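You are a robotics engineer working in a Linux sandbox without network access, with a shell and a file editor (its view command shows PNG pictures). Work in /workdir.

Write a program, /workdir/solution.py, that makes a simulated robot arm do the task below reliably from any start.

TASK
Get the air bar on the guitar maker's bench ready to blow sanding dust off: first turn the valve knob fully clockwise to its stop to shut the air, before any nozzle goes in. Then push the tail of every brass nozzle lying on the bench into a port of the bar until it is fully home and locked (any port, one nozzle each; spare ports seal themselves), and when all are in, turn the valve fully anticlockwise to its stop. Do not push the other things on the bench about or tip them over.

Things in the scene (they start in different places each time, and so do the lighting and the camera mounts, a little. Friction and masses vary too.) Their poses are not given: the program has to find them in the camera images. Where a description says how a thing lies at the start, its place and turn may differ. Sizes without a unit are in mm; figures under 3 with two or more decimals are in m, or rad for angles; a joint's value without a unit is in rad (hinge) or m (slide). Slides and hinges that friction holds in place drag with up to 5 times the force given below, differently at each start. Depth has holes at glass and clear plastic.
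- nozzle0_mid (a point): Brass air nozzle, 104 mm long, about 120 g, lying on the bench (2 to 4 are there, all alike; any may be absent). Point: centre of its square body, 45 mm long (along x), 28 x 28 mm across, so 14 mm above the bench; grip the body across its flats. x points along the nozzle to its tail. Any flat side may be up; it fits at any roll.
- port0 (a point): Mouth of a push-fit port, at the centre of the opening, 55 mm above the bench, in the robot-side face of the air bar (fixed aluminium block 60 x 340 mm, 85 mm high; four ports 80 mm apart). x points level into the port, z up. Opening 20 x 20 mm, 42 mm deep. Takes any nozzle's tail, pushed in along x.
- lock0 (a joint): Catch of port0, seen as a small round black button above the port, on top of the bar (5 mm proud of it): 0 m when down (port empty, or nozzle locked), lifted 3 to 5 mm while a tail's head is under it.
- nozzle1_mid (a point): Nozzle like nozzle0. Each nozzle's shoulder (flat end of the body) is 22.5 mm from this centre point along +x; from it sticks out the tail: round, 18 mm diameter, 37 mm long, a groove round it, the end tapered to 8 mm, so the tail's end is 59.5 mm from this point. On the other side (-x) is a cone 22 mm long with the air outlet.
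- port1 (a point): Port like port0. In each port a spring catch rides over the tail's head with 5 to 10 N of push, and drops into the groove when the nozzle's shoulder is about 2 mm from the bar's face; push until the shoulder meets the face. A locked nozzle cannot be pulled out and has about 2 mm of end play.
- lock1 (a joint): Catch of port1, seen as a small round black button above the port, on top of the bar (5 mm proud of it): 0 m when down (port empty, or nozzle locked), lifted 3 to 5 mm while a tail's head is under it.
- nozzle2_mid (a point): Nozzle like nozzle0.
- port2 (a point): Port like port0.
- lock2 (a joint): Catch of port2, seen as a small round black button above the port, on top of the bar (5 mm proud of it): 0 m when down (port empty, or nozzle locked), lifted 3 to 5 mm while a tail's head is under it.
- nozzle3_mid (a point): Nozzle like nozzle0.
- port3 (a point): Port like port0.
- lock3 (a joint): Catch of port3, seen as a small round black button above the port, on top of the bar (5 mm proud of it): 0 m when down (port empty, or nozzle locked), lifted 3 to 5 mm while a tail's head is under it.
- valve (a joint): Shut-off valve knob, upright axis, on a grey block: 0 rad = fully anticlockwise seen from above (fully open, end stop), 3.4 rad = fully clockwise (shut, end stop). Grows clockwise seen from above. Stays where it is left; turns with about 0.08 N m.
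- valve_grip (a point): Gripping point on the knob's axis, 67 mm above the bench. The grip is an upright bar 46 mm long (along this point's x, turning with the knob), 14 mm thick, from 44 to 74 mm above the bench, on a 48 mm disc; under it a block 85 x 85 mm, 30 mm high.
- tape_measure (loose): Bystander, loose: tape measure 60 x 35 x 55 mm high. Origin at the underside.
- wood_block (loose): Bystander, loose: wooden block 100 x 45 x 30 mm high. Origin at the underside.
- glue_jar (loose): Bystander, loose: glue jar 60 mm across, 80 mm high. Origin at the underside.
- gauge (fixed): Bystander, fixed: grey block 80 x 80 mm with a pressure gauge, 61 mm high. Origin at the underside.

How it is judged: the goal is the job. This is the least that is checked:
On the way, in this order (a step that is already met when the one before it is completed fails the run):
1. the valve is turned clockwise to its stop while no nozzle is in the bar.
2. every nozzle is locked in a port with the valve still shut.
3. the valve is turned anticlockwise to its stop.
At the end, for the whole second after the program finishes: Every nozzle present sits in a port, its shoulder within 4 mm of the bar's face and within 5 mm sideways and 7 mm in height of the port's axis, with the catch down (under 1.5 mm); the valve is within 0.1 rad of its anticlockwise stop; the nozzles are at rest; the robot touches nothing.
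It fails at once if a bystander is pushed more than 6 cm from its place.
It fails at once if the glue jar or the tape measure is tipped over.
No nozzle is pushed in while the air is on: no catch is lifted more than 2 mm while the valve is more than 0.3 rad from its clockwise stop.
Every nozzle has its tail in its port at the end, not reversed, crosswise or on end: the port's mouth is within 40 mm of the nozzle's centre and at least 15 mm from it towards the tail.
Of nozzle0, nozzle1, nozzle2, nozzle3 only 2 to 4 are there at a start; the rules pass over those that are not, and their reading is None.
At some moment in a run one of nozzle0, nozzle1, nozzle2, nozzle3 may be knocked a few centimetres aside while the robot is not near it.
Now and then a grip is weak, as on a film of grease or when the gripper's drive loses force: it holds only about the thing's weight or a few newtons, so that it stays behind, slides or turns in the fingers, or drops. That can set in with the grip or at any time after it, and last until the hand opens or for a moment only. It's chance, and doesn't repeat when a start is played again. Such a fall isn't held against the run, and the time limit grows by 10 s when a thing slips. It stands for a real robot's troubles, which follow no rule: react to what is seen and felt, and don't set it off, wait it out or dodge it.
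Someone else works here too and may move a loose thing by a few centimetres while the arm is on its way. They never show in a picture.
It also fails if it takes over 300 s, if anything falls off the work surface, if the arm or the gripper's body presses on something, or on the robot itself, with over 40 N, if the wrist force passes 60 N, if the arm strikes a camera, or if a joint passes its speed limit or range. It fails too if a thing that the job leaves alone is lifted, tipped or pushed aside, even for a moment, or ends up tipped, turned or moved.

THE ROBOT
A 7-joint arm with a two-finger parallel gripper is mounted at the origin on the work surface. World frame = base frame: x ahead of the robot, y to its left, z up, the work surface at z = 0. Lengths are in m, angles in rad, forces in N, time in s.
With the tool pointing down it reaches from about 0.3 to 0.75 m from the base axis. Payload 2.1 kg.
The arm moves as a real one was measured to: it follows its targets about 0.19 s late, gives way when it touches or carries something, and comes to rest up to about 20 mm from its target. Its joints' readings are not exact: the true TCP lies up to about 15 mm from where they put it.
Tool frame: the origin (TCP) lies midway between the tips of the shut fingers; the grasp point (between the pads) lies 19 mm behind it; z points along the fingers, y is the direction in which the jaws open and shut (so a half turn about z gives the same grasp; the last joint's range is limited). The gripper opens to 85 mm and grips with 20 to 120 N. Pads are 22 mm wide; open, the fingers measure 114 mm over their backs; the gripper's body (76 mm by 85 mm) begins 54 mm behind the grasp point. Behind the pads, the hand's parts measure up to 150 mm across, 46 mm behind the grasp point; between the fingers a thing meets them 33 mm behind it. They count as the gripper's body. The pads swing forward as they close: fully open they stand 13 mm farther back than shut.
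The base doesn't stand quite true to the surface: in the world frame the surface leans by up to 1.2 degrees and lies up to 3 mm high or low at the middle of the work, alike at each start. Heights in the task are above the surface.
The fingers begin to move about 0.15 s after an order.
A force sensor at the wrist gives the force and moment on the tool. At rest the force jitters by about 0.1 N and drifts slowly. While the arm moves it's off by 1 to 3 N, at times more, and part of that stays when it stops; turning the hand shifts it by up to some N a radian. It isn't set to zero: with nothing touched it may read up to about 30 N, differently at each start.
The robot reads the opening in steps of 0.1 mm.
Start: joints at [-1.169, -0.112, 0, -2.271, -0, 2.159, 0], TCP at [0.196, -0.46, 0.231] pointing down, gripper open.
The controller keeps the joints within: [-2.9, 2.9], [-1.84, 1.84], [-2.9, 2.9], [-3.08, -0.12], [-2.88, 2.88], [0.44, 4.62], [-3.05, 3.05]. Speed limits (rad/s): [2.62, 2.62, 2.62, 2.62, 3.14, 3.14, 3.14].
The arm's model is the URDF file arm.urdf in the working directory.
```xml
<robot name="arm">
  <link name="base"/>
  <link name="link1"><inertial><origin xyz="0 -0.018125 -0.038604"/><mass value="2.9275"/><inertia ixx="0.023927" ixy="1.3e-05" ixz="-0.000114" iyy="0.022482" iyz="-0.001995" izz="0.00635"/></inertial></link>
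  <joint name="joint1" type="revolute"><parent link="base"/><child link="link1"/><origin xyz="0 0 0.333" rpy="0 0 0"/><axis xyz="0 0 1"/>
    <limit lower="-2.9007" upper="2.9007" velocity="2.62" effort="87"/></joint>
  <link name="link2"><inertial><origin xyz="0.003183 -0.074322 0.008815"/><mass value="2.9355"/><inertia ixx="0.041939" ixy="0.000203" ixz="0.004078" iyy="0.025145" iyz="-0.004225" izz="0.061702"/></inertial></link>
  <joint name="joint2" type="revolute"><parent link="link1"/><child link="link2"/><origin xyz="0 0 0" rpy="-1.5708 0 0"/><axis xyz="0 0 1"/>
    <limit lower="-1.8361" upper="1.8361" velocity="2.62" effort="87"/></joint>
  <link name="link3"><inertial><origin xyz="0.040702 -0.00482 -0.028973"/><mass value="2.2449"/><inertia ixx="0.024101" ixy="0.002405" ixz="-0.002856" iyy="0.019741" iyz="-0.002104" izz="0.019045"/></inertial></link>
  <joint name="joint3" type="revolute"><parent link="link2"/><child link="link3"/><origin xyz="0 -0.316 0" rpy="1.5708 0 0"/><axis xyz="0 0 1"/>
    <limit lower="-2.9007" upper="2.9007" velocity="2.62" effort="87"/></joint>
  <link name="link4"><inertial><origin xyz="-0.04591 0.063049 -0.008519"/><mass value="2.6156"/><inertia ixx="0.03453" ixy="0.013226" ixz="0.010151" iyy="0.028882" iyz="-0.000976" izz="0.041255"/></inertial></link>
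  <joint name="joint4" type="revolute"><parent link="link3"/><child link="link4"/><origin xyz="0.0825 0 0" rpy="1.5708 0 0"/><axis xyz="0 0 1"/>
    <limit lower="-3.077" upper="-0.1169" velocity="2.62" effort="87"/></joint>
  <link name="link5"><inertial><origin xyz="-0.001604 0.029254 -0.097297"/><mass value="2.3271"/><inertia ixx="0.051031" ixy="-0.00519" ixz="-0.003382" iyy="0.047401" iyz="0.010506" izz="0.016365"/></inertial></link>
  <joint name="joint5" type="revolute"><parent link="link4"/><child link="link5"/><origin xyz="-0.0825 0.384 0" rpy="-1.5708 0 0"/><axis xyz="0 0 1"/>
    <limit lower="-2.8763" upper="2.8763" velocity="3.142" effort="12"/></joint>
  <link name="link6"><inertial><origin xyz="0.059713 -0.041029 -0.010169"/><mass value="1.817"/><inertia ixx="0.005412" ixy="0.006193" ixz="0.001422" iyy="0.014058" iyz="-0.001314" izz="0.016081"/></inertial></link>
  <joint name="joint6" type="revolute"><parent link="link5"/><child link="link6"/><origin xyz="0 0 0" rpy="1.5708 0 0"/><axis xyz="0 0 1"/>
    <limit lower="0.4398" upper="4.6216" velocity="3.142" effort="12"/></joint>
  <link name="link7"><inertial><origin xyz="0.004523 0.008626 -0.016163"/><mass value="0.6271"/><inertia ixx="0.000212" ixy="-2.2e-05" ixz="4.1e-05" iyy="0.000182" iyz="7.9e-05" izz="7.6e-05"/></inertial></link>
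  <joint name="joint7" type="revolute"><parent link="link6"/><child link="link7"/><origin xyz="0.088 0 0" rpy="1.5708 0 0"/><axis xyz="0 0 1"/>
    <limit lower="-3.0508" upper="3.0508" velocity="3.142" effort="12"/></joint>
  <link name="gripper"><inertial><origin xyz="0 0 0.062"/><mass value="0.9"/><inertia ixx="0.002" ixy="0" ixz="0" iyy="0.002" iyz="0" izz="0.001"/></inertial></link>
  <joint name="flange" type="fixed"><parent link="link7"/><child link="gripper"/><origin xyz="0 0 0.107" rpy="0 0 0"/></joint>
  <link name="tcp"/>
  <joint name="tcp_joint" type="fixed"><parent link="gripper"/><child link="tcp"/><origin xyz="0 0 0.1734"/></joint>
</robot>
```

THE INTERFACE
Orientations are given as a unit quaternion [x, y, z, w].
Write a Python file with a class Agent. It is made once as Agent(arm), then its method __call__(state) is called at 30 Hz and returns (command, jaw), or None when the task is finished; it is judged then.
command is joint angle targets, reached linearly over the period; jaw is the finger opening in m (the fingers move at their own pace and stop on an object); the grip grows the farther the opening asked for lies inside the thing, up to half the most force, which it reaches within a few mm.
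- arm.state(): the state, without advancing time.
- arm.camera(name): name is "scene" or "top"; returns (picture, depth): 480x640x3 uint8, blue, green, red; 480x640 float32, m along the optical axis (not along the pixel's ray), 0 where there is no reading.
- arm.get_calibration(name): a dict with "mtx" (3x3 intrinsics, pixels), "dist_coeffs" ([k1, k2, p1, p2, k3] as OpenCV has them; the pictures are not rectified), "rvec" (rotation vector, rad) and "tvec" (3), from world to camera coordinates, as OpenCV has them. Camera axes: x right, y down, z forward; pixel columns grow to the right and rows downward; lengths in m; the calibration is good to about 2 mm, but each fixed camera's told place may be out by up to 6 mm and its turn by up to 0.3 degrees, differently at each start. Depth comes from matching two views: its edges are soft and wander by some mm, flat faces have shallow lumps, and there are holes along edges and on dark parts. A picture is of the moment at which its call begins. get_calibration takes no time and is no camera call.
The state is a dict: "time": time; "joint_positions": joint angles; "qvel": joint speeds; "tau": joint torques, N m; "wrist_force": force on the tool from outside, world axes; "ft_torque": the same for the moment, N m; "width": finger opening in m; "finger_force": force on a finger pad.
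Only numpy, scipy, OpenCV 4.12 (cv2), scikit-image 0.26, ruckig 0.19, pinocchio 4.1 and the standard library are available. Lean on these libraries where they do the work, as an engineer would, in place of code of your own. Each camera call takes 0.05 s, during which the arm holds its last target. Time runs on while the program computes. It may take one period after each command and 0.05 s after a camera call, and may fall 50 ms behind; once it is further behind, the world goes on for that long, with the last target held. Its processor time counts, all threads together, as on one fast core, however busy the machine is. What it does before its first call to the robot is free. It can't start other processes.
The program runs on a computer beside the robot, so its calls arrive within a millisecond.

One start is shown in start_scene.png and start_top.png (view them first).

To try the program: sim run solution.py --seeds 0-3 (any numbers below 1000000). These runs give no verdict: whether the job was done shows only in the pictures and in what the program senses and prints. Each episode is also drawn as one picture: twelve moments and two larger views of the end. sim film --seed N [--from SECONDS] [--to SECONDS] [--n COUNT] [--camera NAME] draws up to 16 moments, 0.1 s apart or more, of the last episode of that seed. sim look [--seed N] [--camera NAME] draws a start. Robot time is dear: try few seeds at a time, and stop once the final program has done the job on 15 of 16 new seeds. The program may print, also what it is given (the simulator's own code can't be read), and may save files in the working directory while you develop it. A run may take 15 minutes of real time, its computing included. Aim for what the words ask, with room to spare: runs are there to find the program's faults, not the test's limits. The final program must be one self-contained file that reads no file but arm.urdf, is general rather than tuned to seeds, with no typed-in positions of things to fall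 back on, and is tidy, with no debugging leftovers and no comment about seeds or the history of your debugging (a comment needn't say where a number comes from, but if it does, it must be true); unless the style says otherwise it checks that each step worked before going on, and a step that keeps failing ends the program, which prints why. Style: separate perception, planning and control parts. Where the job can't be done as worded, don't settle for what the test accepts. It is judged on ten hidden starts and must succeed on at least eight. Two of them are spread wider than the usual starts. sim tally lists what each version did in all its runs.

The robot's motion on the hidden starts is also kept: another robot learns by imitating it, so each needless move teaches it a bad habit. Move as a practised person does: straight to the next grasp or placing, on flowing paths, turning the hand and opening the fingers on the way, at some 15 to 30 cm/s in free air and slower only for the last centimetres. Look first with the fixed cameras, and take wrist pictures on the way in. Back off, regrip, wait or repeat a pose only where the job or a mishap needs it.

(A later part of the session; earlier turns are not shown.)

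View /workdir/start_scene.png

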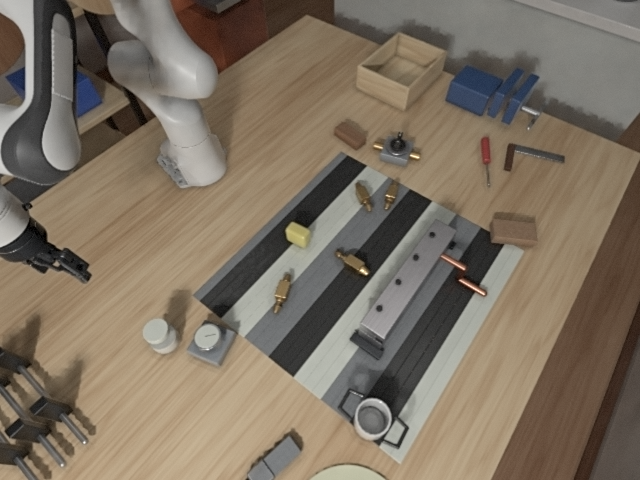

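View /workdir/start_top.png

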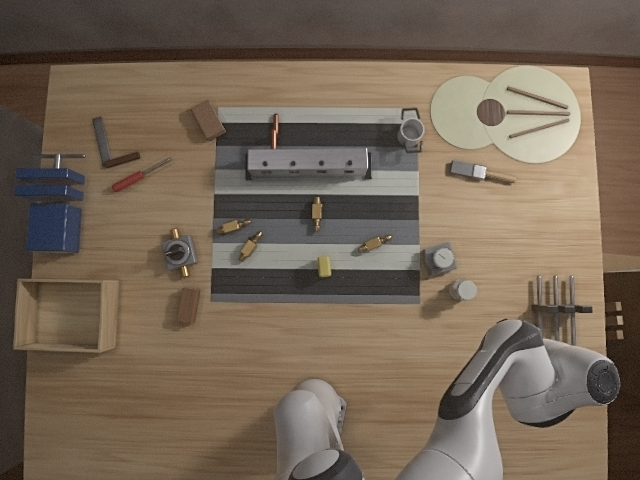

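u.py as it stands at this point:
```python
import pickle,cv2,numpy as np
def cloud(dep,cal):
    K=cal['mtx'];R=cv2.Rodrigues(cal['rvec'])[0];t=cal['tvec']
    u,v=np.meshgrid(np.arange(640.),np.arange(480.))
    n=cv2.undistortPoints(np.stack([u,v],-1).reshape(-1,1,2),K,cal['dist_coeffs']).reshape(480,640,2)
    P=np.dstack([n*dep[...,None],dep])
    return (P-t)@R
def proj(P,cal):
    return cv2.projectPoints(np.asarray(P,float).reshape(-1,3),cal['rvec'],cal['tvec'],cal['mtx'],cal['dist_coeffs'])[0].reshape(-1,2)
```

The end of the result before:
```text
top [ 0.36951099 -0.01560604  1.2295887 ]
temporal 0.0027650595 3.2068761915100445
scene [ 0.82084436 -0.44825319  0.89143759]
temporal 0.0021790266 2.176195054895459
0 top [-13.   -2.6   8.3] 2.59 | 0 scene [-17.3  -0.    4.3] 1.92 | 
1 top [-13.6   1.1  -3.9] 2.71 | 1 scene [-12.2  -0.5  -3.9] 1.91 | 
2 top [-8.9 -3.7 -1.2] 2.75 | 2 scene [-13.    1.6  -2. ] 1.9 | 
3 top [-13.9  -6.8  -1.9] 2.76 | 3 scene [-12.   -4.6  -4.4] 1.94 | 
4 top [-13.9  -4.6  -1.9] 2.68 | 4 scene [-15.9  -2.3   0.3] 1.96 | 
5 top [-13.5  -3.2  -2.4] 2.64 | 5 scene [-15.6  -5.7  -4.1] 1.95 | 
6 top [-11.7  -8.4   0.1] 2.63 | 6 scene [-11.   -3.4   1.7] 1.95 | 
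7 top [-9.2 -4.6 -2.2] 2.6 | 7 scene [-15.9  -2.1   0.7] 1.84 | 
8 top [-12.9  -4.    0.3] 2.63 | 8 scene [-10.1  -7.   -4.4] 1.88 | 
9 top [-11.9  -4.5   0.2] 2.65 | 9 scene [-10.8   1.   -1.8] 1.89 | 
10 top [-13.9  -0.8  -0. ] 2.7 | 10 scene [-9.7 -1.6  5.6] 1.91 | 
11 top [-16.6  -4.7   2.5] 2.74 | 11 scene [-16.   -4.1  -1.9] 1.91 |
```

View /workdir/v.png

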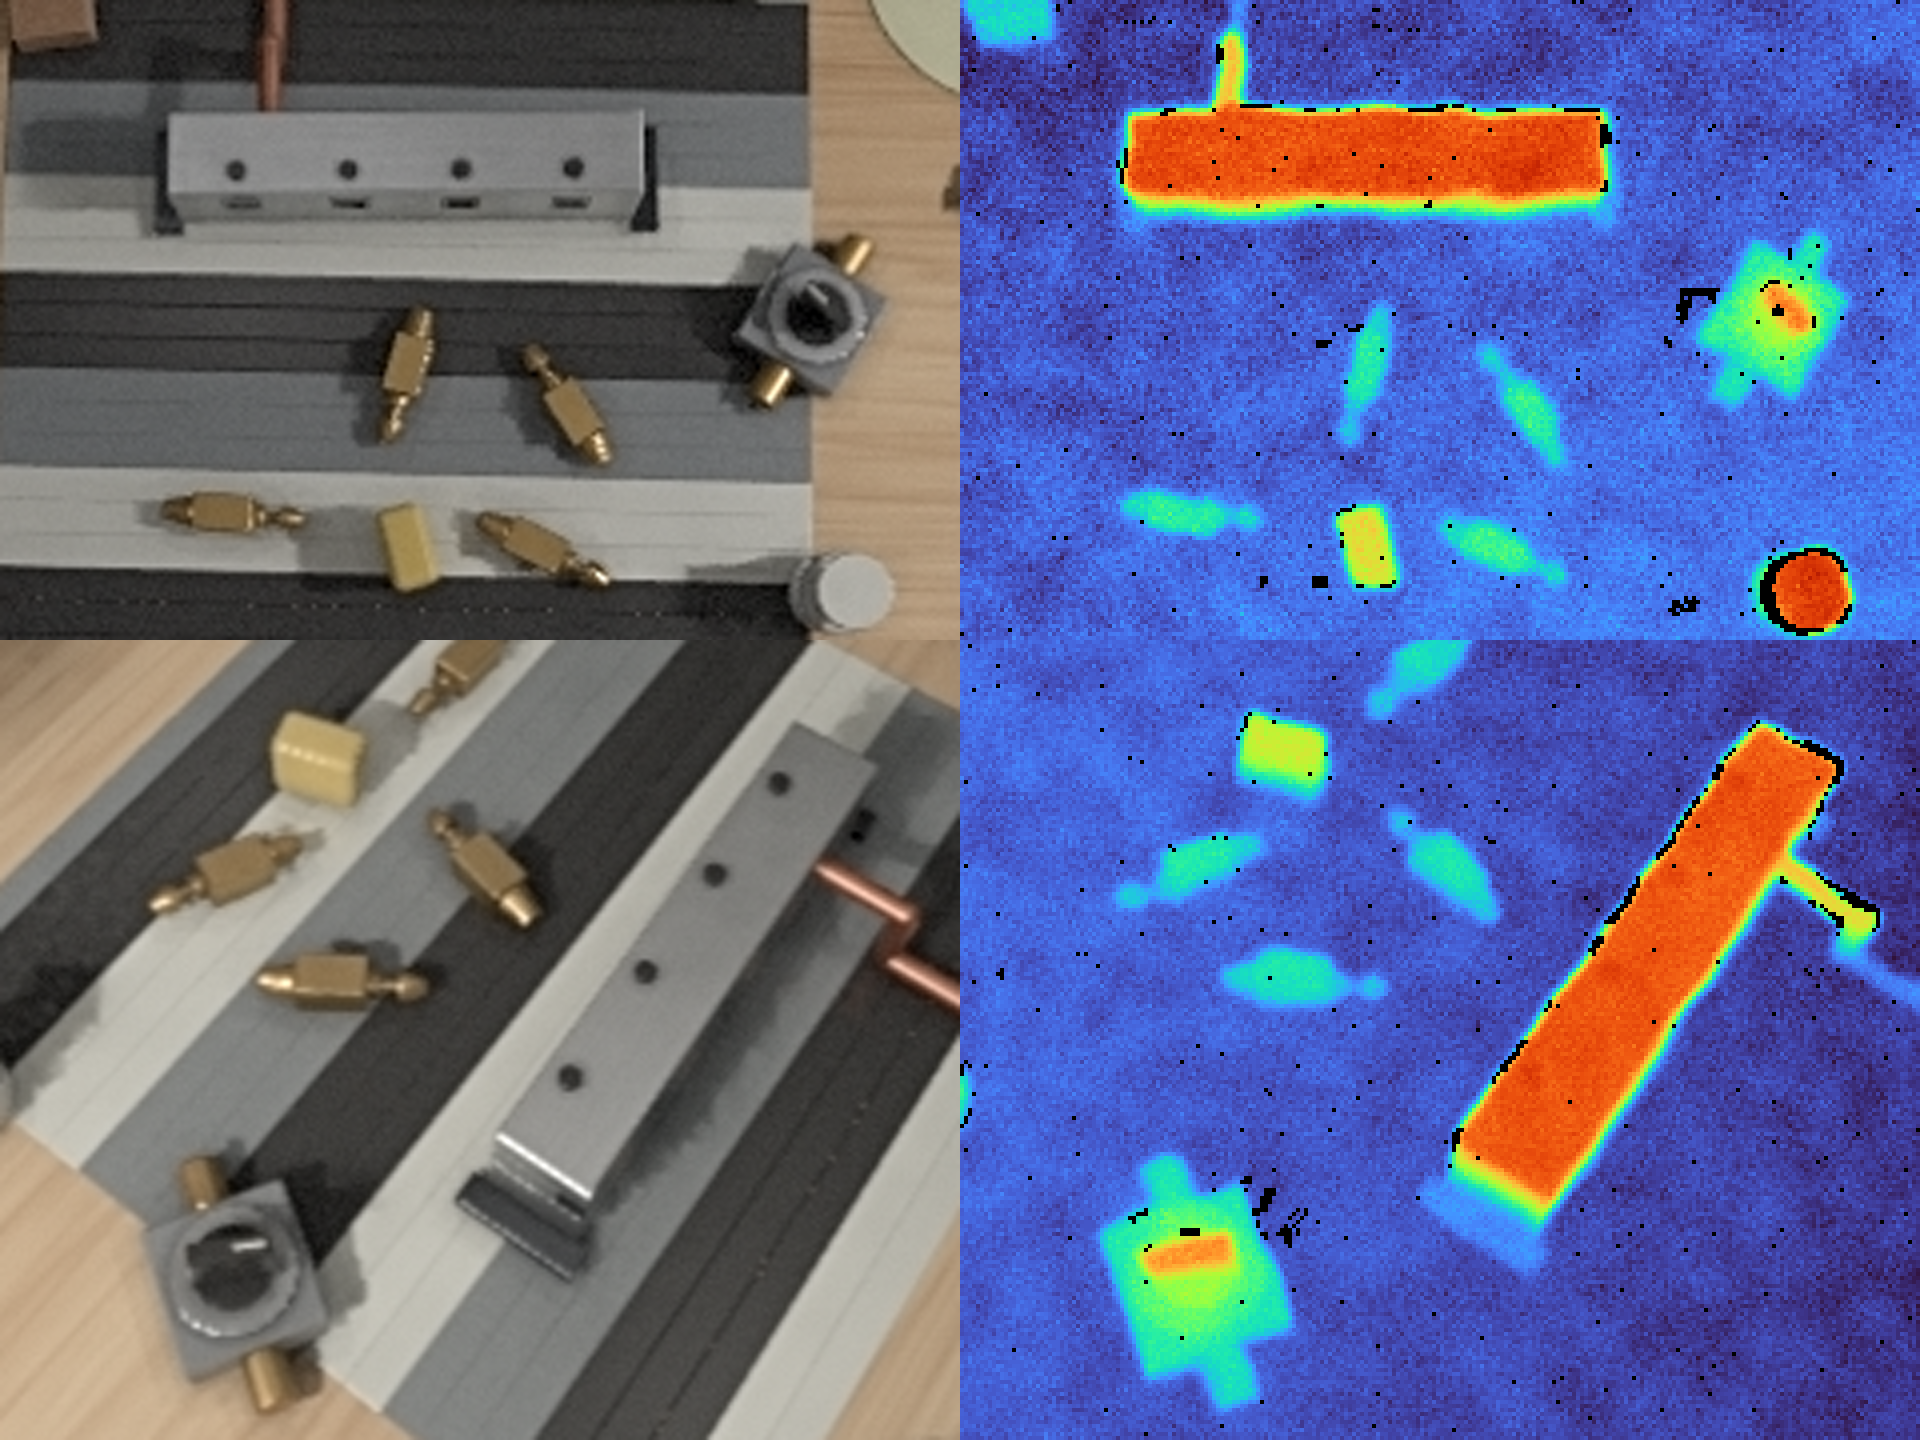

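```bash
cd /workdir; cat > kin.py <<'E'
import numpy as np, pinocchio as pin
M=pin.buildModelFromUrdf('arm.urdf');D=M.createData();F=M.getFrameId('tcp')
def fk(q):
    pin.framesForwardKinematics(M,D,np.asarray(q,float));T=D.oMf[F];return T.translation.copy(),T.rotation.copy()
def jac(q): return pin.computeFrameJacobian(M,D,np.asarray(q,float),F,pin.LOCAL_WORLD_ALIGNED).copy()
def down(y): c,s=np.cos(y),np.sin(y);return np.array([[c,s,0],[s,-c,0],[0,0,-1.]])
def ik(p,R,q,q3=0):
    q=q.copy()
    for i in range(40):
        a,b=fk(q);e=np.r_[p-a,pin.log3(R@b.T),q3-q[2]]
        J=np.vstack([jac(q),np.eye(7)[2]])
        d=np.linalg.solve(J.T@J+1e-6*np.eye(7),J.T@e);q+=d*min(1,.3/max(1e-9,abs(d).max()))
        if abs(e).max()<1e-6:break
    return q
E
cat > ex1.py <<'E'
import numpy as np, pickle, os
exec(open('kin.py').read())
class Agent:
    def __init__(s, arm):
        s.arm=arm;s.g=s.run();s.log=[];s.pics=[]
    def __call__(s, st):
        s.st=st
        r=next(s.g,None)
        if r is None: pickle.dump((s.log,s.pics,{n:s.arm.get_calibration(n) for n in('scene','top')}),open('data/ex1.pkl','wb'))
        else: s.log.append((st,r))
        return r
    def run(s):
        q=s.st['joint_positions'].copy();p,R=fk(q);y=np.arctan2(R[1,0],R[0,0])
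        s.pics.append((s.arm.state(),s.arm.camera('scene'),s.arm.camera('top')))
        for P,Y,w in [((.47,-.3,.13),.7,.06),((.47,-.3,.13),-2.2,.06),((.45,-.1,.10),0,.06),((.5,.1,.07),0,.028),((.5,-.05,.07),0,.028),((.38,.15,.1),1.5,.06),((.45,.35,.13),.5,.06)]:
            P=np.array(P);T=max(1,np.linalg.norm(P-p)/.2,abs(Y-y)/1.2);n=int(T*30)
            for i in range(1,n+1):
                u=i/n;u=u*u*(3-2*u);q=ik(p+(P-p)*u+[0,0,.03*np.sin(np.pi*u)],down(y+(Y-y)*u),q);yield q,w
            p,y=P,Y
            for i in range(24): yield q,w
            s.pics.append((s.arm.state(),s.arm.camera('scene'),s.arm.camera('top')))
E
sim run ex1.py --seeds 3
cat > v2.py <<'E'
from u import *; from kin import *
log,pics,cal=pickle.load(open('data/ex1.pkl','rb'))
np.set_printoptions(precision=1,suppress=True,linewidth=200)
for j,n in enumerate(('scene','top')):
  rows=[]
  for st,*c in pics:
    im,dep=c[j];p,R=fk(st['joint_positions']);u=proj(p+[0,0,.08],cal[n])[0]
    z=cloud(dep,cal[n])[...,2];cc=cv2.applyColorMap(np.clip((z)/.45*255,0,255).astype('u1'),cv2.COLORMAP_TURBO);cc[dep==0]=0
    A=np.array([[3,0,240-3*u[0]],[0,3,240-3*u[1]]])
    o=[cv2.warpAffine(a,A,(480,480)) for a in (im,cc)]
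    for k in (0,.073,.173):
        w=proj(p-R[:,2]*k,cal[n])[0]*3+A[:,2];cv2.circle(o[0],tuple(int(x) for x in w),2,(0,0,255),-1)
    rows.append(np.hstack(o))
  cv2.imwrite(f'v{n}.png',np.vstack([np.hstack(rows[i:i+2]) for i in range(0,8,2)]))
for st,(q,w) in log[::6]:
    a,Ra=fk(st['joint_positions']);b,Rb=fk(q)
    print('%.2f'%st['time'],(a-b)*1000,(st['joint_positions']-q)*1000,st['wrist_force'],st['ft_torque']*100,'%.1f'%(st['width']*1000))
E
python3 v2.py
```

View /workdir/vscene.png

View /workdir/vtop.png

```text
seed 3: ran (17.9 s)
  peaks (forces smoothed over 0.04 s; joint_speed as a share of its limit): {'wrist_N': 1.66, 'joint_speed': 0.57}; upsets: ['nozzle0 was moved 25 mm at 6.5 s']
seed 3 drawn, picture: /workdir/pics/film_13_3.png
1 run
0.00 [-0.3 -0.2  0. ] [-0.8  1.6 -0.   2.3  0.  -2.8  1.5] [2.7 0.1 0.4] [-0.6 -4.   1.3] 85.4
0.30 [-15.   -8.8   0.3] [-34.7   6.7  -0.    9.    0.   -4.4  67.9] [2.  0.1 0.1] [-3.   0.4  2.4] 79.8
0.50 [-36.5 -22.5   1.4] [-85.9  11.    0.   16.9   0.   -8.9 156. ] [ 0.8 -1.7  0.5] [-4.8  4.7  0.3] 60.0
0.70 [-48.6 -30.4   5.3] [-115.5   -1.1    0.4   14.9    0.   -23.   222.7] [2.2 0.2 0.6] [-4.8  1.8  1.9] 60.0
0.90 [-54.6 -30.7  16.2] [-126.1  -39.3    2.6    2.6    0.   -54.7  263.6] [ 2.3  1.5 -0.4] [-1.   0.9  1.2] 60.0
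1.10 [-55.3 -28.3  28.5] [-120.   -85.2    4.2  -19.3    0.   -75.8  275. ] [2.5 0.4 0.1] [0.3 1.5 0.6] 60.0
1.30 [-51.8 -21.2  31.1] [ -99.3 -114.5    4.9  -53.4    0.   -68.5  254.3] [ 1.5 -0.4  0.3] [ 1.   2.2 -0.6] 60.0
1.50 [-42.2 -11.   23.6] [ -67.7 -106.7    5.2  -71.1    0.   -45.7  198.1] [ 0.7  0.2 -1.1] [1.9 1.4 0.9] 60.0
1.70 [-23.2   0.5   8.4] [-27.9 -56.6   5.2 -50.    0.  -21.5 103.8] [2.1 0.2 1. ] [ 1.4 -0.9 -1.5] 60.0
1.90 [-8.6  7.2 -4. ] [ -2.9  -9.9   5.2 -20.9   0.   -9.8  36.4] [ 1.6 -0.4 -0.8] [-1.2 -0.1  0. ] 60.0
2.10 [-6.   6.  -4.4] [ -2.1  -2.6   5.2 -12.2   0.   -9.8  21.3] [ 0.7 -0.6 -0.1] [-5.2  3.9  0.7] 60.0
2.30 [-5.2  5.5 -3.6] [ -2.1  -2.6   5.2 -10.2   0.   -9.8  19. ] [ 1.1 -0.3 -0.1] [-3.4  5.2  0.6] 60.0
2.50 [-5.2  5.5 -3.6] [ -2.1  -2.6   5.2 -10.2   0.   -9.8  18.7] [ 0.9 -0.6 -0.1] [-3.9  3.2 -1. ] 60.0
2.80 [-5.2  5.5 -5.5] [ -2.1   0.5   5.2 -11.4   0.   -5.5 -38.5] [ 1.  -0.6 -0.4] [-4.2  6.1 -1.3] 60.0
3.00 [ -4.8   4.7 -10. ] [  -2.1    9.     4.4  -13.2    0.     6.2 -168. ] [ 0.7 -0.4 -0.2] [-3.7  4.   0.2] 60.0
3.20 [ -2.6   3.1 -14.9] [  -2.1   20.9    4.1  -12.6    0.    23.1 -266. ] [ 1.2 -0.2 -0.1] [-1.4  3.   0.3] 60.0
3.40 [  0.9   0.9 -18.4] [  -2.1   31.4    4.1  -10.7    0.    41.  -338. ] [ 0.9 -0.4 -0.4] [-1.4  4.4 -0.6] 60.0
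3.60 [  3.3  -0.7 -17.7] [  -2.1   31.4    4.1  -10.9    0.    50.6 -386.9] [1.  0.2 0.3] [ 2.1  3.8 -0.7] 60.0
3.80 [  3.7  -0.9 -12.8] [  -2.1   22.8    4.1   -9.1    0.    43.1 -413.4] [ 2.4  1.  -0.1] [1.9 2.5 1.3] 60.0
4.00 [ 3.8 -1.  -6.9] [  -2.1   12.6    4.1   -6.4    0.    32.2 -417.4] [ 2.6 -0.6  0.7] [ 0.4 -2.2  1.6] 60.0
4.20 [ 3.8 -1.  -0.8] [  -2.1    3.2    4.1   -1.7    0.    18.2 -399. ] [ 3.9  0.1 -0. ] [ 1.1 -4.4  2.5] 60.0
4.40 [ 3.7 -0.9  6.4] [  -2.1   -8.2    4.1    4.1    0.     0.2 -358.1] [ 3.1 -0.3  0.6] [-1.6 -6.1  0.8] 60.0
4.60 [2.  0.2 8.5] [  -2.1  -11.6    4.1    8.2    0.   -16.6 -294.8] [ 2.9 -0.2  0.7] [-1.6 -6.2  2.8] 60.0
4.80 [-0.4  1.7  5.9] [  -2.1   -6.7    4.1   11.     0.   -28.4 -209.1] [ 2.8 -0.5 -1.1] [-5.6 -7.9  1.9] 60.0
5.00 [-1.6  2.5  2.1] [  -2.1    0.6    4.1   12.1    0.   -30.6 -101. ] [ 2.7 -1.  -0.5] [-8.6 -9.   2.3] 60.0
5.20 [-1.7  2.5 -0.4] [ -2.1   5.5   4.1  12.1   0.  -27.3 -31.8] [ 2.9 -0.9 -0.3] [-8.5 -9.3  2.2] 60.0
5.40 [-1.8  2.4 -0.5] [ -2.1   5.8   3.8  12.1   0.  -27.1 -20.1] [ 2.9 -0.8  0.2] [ -7.4 -10.3   2.5] 60.0
5.60 [-1.8  2.3 -0.5] [ -2.1   5.8   3.5  12.1   0.  -27.1 -18.5] [ 2.9 -1.   0.1] [-7.2 -9.2  1.5] 60.0
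5.80 [-1.8  2.3 -0.5] [ -2.1   5.8   3.5  12.1   0.  -27.1 -18.2] [ 3.2 -0.8 -0. ] [-8.8 -9.4  1.4] 60.0
6.10 [-1.2 -4.4 -2.6] [-11.5  19.9   3.5  25.9   0.  -26.7  45.2] [ 3.  -0.9  0. ] [-8.2 -8.6  3.4] 60.0
6.30 [  1.1 -19.8  -8.7] [-33.4  57.1   3.5  59.8   0.  -25.1 177.1] [ 2.6 -1.4  0.5] [-11.6  -9.4   1.9] 60.0
6.50 [  5.7 -31.7 -15.2] [-49.8  95.5   3.5  92.8   0.  -24.3 269.7] [ 2.6 -1.2  0.1] [-11.3 -11.6   3.5] 60.0
6.70 [  9.3 -37.6 -12.4] [-59.7 103.8   3.5 108.5   0.  -31.3 327.4] [ 2.7  0.2 -0.3] [ -5.5 -12.5   2.5] 60.0
6.90 [  9.9 -38.9  -2.5] [-65.8  85.9   3.5 111.2   0.  -52.1 350.3] [ 3.1 -0.5 -0.5] [ -1.5 -10.4   2.2] 60.0
7.10 [  9.3 -36.8   7. ] [-66.9  57.9   3.5 102.8   0.  -69.3 340.1] [3.6 0.5 0.1] [ 0.8 -6.7  1.7] 60.0
7.30 [  7.8 -31.3  10.6] [-61.1  34.7   3.6  85.3   0.  -73.3 298.6] [ 2.4  0.  -0.3] [ 4.4 -6.5  0.8] 60.0
7.50 [  5.6 -22.6   7.9] [-47.1  23.2   3.6  63.1   0.  -62.5 226.9] [3.3 0.4 0.2] [ 3.  -3.6  1.1] 60.0
7.70 [  2.5 -10.6   2.5] [-24.6  17.8   3.6  38.1   0.  -42.2 125.4] [ 1.5 -0.1 -0.2] [ 5.1 -1.7  0.9] 60.0
7.90 [ 0.1 -0.6 -2.5] [ -4.9  17.7   3.6  20.9   0.  -25.   39.8] [1.1 0.2 0.5] [ 6.1  0.1 -0. ] 60.0
8.10 [-0.1  0.2 -3. ] [ -3.3  17.7   3.6  19.1   0.  -23.1  20.7] [ 1.8 -0.2  0. ] [ 0.2 -1.2  0.7] 60.0
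8.30 [-0.1  0.2 -3. ] [ -3.3  17.7   3.6  19.1   0.  -22.9  17.6] [ 1.5 -0.   0.3] [ 2.7 -1.5 -0.3] 60.0
8.50 [-0.   0.2 -3. ] [ -3.3  17.7   3.6  19.1   0.  -22.9  17.2] [ 1.4 -0.2 -0. ] [ 1.8 -2.1  1. ] 60.0
8.80 [ -3.5 -13.7  -7.4] [-34.3  26.5   3.6  15.2   0.  -10.1 -14. ] [ 1.5 -0.   0.2] [-0.6 -0.5 -1. ] 60.0
9.00 [-12.3 -48.8 -17.3] [-111.6   36.8    3.6   -5.7    0.    22.4 -107.8] [ 2.2 -2.  -0.5] [-11.3  -0.2   1. ] 34.3
9.20 [-15.3 -66.   -7.8] [-144.6  -12.3    3.6  -41.     0.    23.7 -151.9] [ 1.6 -0.9  0.3] [-6.7  0.9 -0.5] 28.0
9.40 [-15.9 -58.3  20.5] [-121.7 -101.9    4.6  -71.7    0.   -18.7 -132.5] [ 1.3 -0.   1.6] [ 3.5 -0.9  0.5] 28.0
9.60 [-18.9 -34.5  28.6] [ -68.5 -123.     5.9  -76.5    0.   -44.8  -80.8] [1.3 0.4 1.5] [10.3  3.4 -1.2] 28.0
9.80 [-12.9  -4.5   7.4] [-10.1 -44.7   5.9 -37.5   0.  -15.3 -24.6] [1.4 1.5 0.1] [14.8 -1.6 -1.2] 28.0
10.00 [-9.   0.4 -4. ] [ -1.5  -3.1   5.3 -13.6   0.   -6.9 -16.5] [ 1.6  0.  -0.5] [ 4.4 -2.8 -1. ] 28.0
10.20 [-6.5  0.4 -3.2] [ -1.5  -0.8   4.4  -8.1   0.   -6.9 -16.5] [ 1.4 -0.1  0.5] [ 2.9 -2.1  0.7] 28.0
10.40 [-5.9  0.5 -2.8] [ -1.5  -0.8   4.4  -7.2   0.   -6.9 -16.5] [ 1.4 -0.2 -0.1] [ 1.5 -0.5  0.5] 28.0
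10.70 [-5.9  7.8 -7.4] [12.5 12.8  4.4 -3.1  0.   2.6 -2.5] [ 1.5 -0.1  0.2] [ 3.9 -1.1  0.1] 28.0
10.90 [ -4.4  35.5 -23.9] [67.6 61.7  3.  10.2  0.  40.  59.2] [ 1.1  0.8 -0.6] [11.5  0.5 -0. ] 28.0
11.10 [  3.7  54.  -22. ] [103.7  66.9   2.1  19.2   0.   51.3 112. ] [ 1.9  1.3 -0.3] [10.1  0.5 -0.5] 28.0
11.30 [ 9.5 48.3  5.5] [ 97.6   4.9  -1.9  22.6   0.   -5.9 107.4] [ 1.7 -0.2 -0.1] [ 3.3 -0.7  2. ] 28.0
11.50 [ 4.6 27.1 16.5] [ 58.7 -32.   -4.1  10.7   0.  -40.2  69.8] [ 1.5 -0.3  0.3] [-4.8  1.2  1.4] 28.0
11.70 [-2.1  2.7  5.5] [  9.4 -12.4  -4.1   5.5   0.  -30.8  22.4] [ 1.4 -0.9  0.1] [-8.3 -0.1  0.5] 28.0
11.90 [-3.6 -0.6 -1.3] [  2.3   3.2  -3.8   5.5   0.  -20.3  15.4] [ 1.8  0.1 -0.3] [2.9 0.6 0.9] 28.0
12.10 [-3.5 -0.5 -1.5] [  2.3   3.6  -3.7   5.5   0.  -19.7  15.4] [1.4 0.1 0.3] [ 2.9 -0.3  1.3] 28.0
12.30 [-3.5 -0.5 -1.5] [  2.3   3.6  -3.7   5.5   0.  -19.6  15.4] [1.6 0.2 0. ] [ 2.2 -1.2 -0.5] 28.0
12.60 [ 0.4 -7.  -5.6] [ -9.9  23.4  -3.7  20.2   0.  -14.7  51.9] [1.7 0.2 0.3] [ 2.4 -1.9 -1. ] 28.0
12.80 [ 18.3 -32.5 -22.7] [-61.6 108.8  -2.3  80.7   0.   10.6 169.9] [ 1.8 -1.2  0.1] [-7.1 -2.5  0.7] 48.7
13.00 [ 39.4 -50.9 -33.8] [-107.8  179.6   -0.9  126.8    0.    43.1  255.4] [ 2.1 -0.8 -0.6] [-6.2 -2.5 -1.9] 60.0
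13.20 [ 48.2 -51.5 -20.6] [-129.2  158.5    3.1  128.1    0.    28.5  286.4] [ 1.  -0.   0.1] [-1.6 -0.2 -1.1] 60.0
13.40 [ 42.3 -41.4   0.3] [-122.7   82.7    6.5   98.2    0.   -12.5  260.1] [ 0.3 -0.9  2. ] [ 0.5  3.3 -1. ] 60.0
13.60 [ 23.  -25.2   5.2] [-82.1  30.4   7.3  57.6   0.  -39.7 180.6] [ 0.5 -1.  -1.8] [ 1.3  8.5 -0.1] 60.0
13.80 [ 3.1 -3.4 -1.6] [-17.2  22.5   7.3  28.3   0.  -31.3  69.9] [-0.1 -0.5  0.5] [ 5.4  6.3 -0.3] 60.0
14.00 [-2.   1.8 -4. ] [ -0.9  22.5   7.2  19.9   0.  -24.8  30.4] [ 0.8 -1.   0.3] [-4.6  0.4 -2.3] 60.0
14.20 [-1.8  1.8 -4. ] [ -0.9  22.5   7.2  19.9   0.  -24.4  22. ] [ 1.1 -0.8 -0.1] [-4.4 -0.9 -1.4] 60.0
14.40 [-1.8  1.8 -4. ] [ -0.9  22.5   7.2  19.9   0.  -24.4  20.7] [ 1.2 -1.1 -0.1] [-4.6  1.3 -0.1] 60.0
14.70 [-3.6 -3.1 -7.1] [-10.5  21.3   7.2   7.6   0.  -13.2 -13.8] [ 1.1 -0.8  0.2] [-3.   0.3 -1.8] 60.0
14.90 [-14.6 -35.5 -26. ] [ -69.7    3.     7.2  -79.1    0.    57.4 -228.5] [ 0.1 -2.5 -0.9] [-14.    3.9  -0.7] 60.0
15.10 [-21.7 -61.3 -30.6] [-104.8  -64.4    7.2 -177.7    0.   116.7 -379.9] [ 1.  -2.1  1. ] [-13.7   4.3  -1.8] 60.0
15.30 [-26.7 -64.5  -1.6] [ -89.  -163.4    7.2 -216.2    0.    76.5 -396.4] [ 0.4 -2.3  0.8] [-4.4  8.3  0.3] 60.0
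15.50 [-24.7 -50.8  20.8] [ -57.5 -187.7    7.2 -198.6    0.    47.2 -309.5] [2.  0.2 1.7] [-0.7  7.3 -0.5] 60.0
15.70 [-14.  -20.4  11.3] [ -21.1  -97.5    7.2 -112.5    0.    45.8 -132.3] [ 3.  -0.1 -0.1] [ 7.4  4.2 -0.2] 60.0
15.90 [-4.3 -0.9 -5.1] [ -4.2 -12.3   7.2 -38.6   0.   45.2 -33.5] [ 0.8  0.6 -0.7] [ 6.9  2.6 -0.6] 60.0
16.10 [-1.3  1.1 -7.5] [ -4.2   3.2   6.7 -22.5   0.   40.8 -20.7] [ 1.2 -0.2 -0.4] [-0.6  4.9  0.8] 60.0
16.30 [-0.5  1.7 -6.2] [ -4.2   3.2   6.7 -18.5   0.   37.6 -18.7] [ 1.3 -0.4  0.5] [-0.4  4.1 -0.5] 60.0
```

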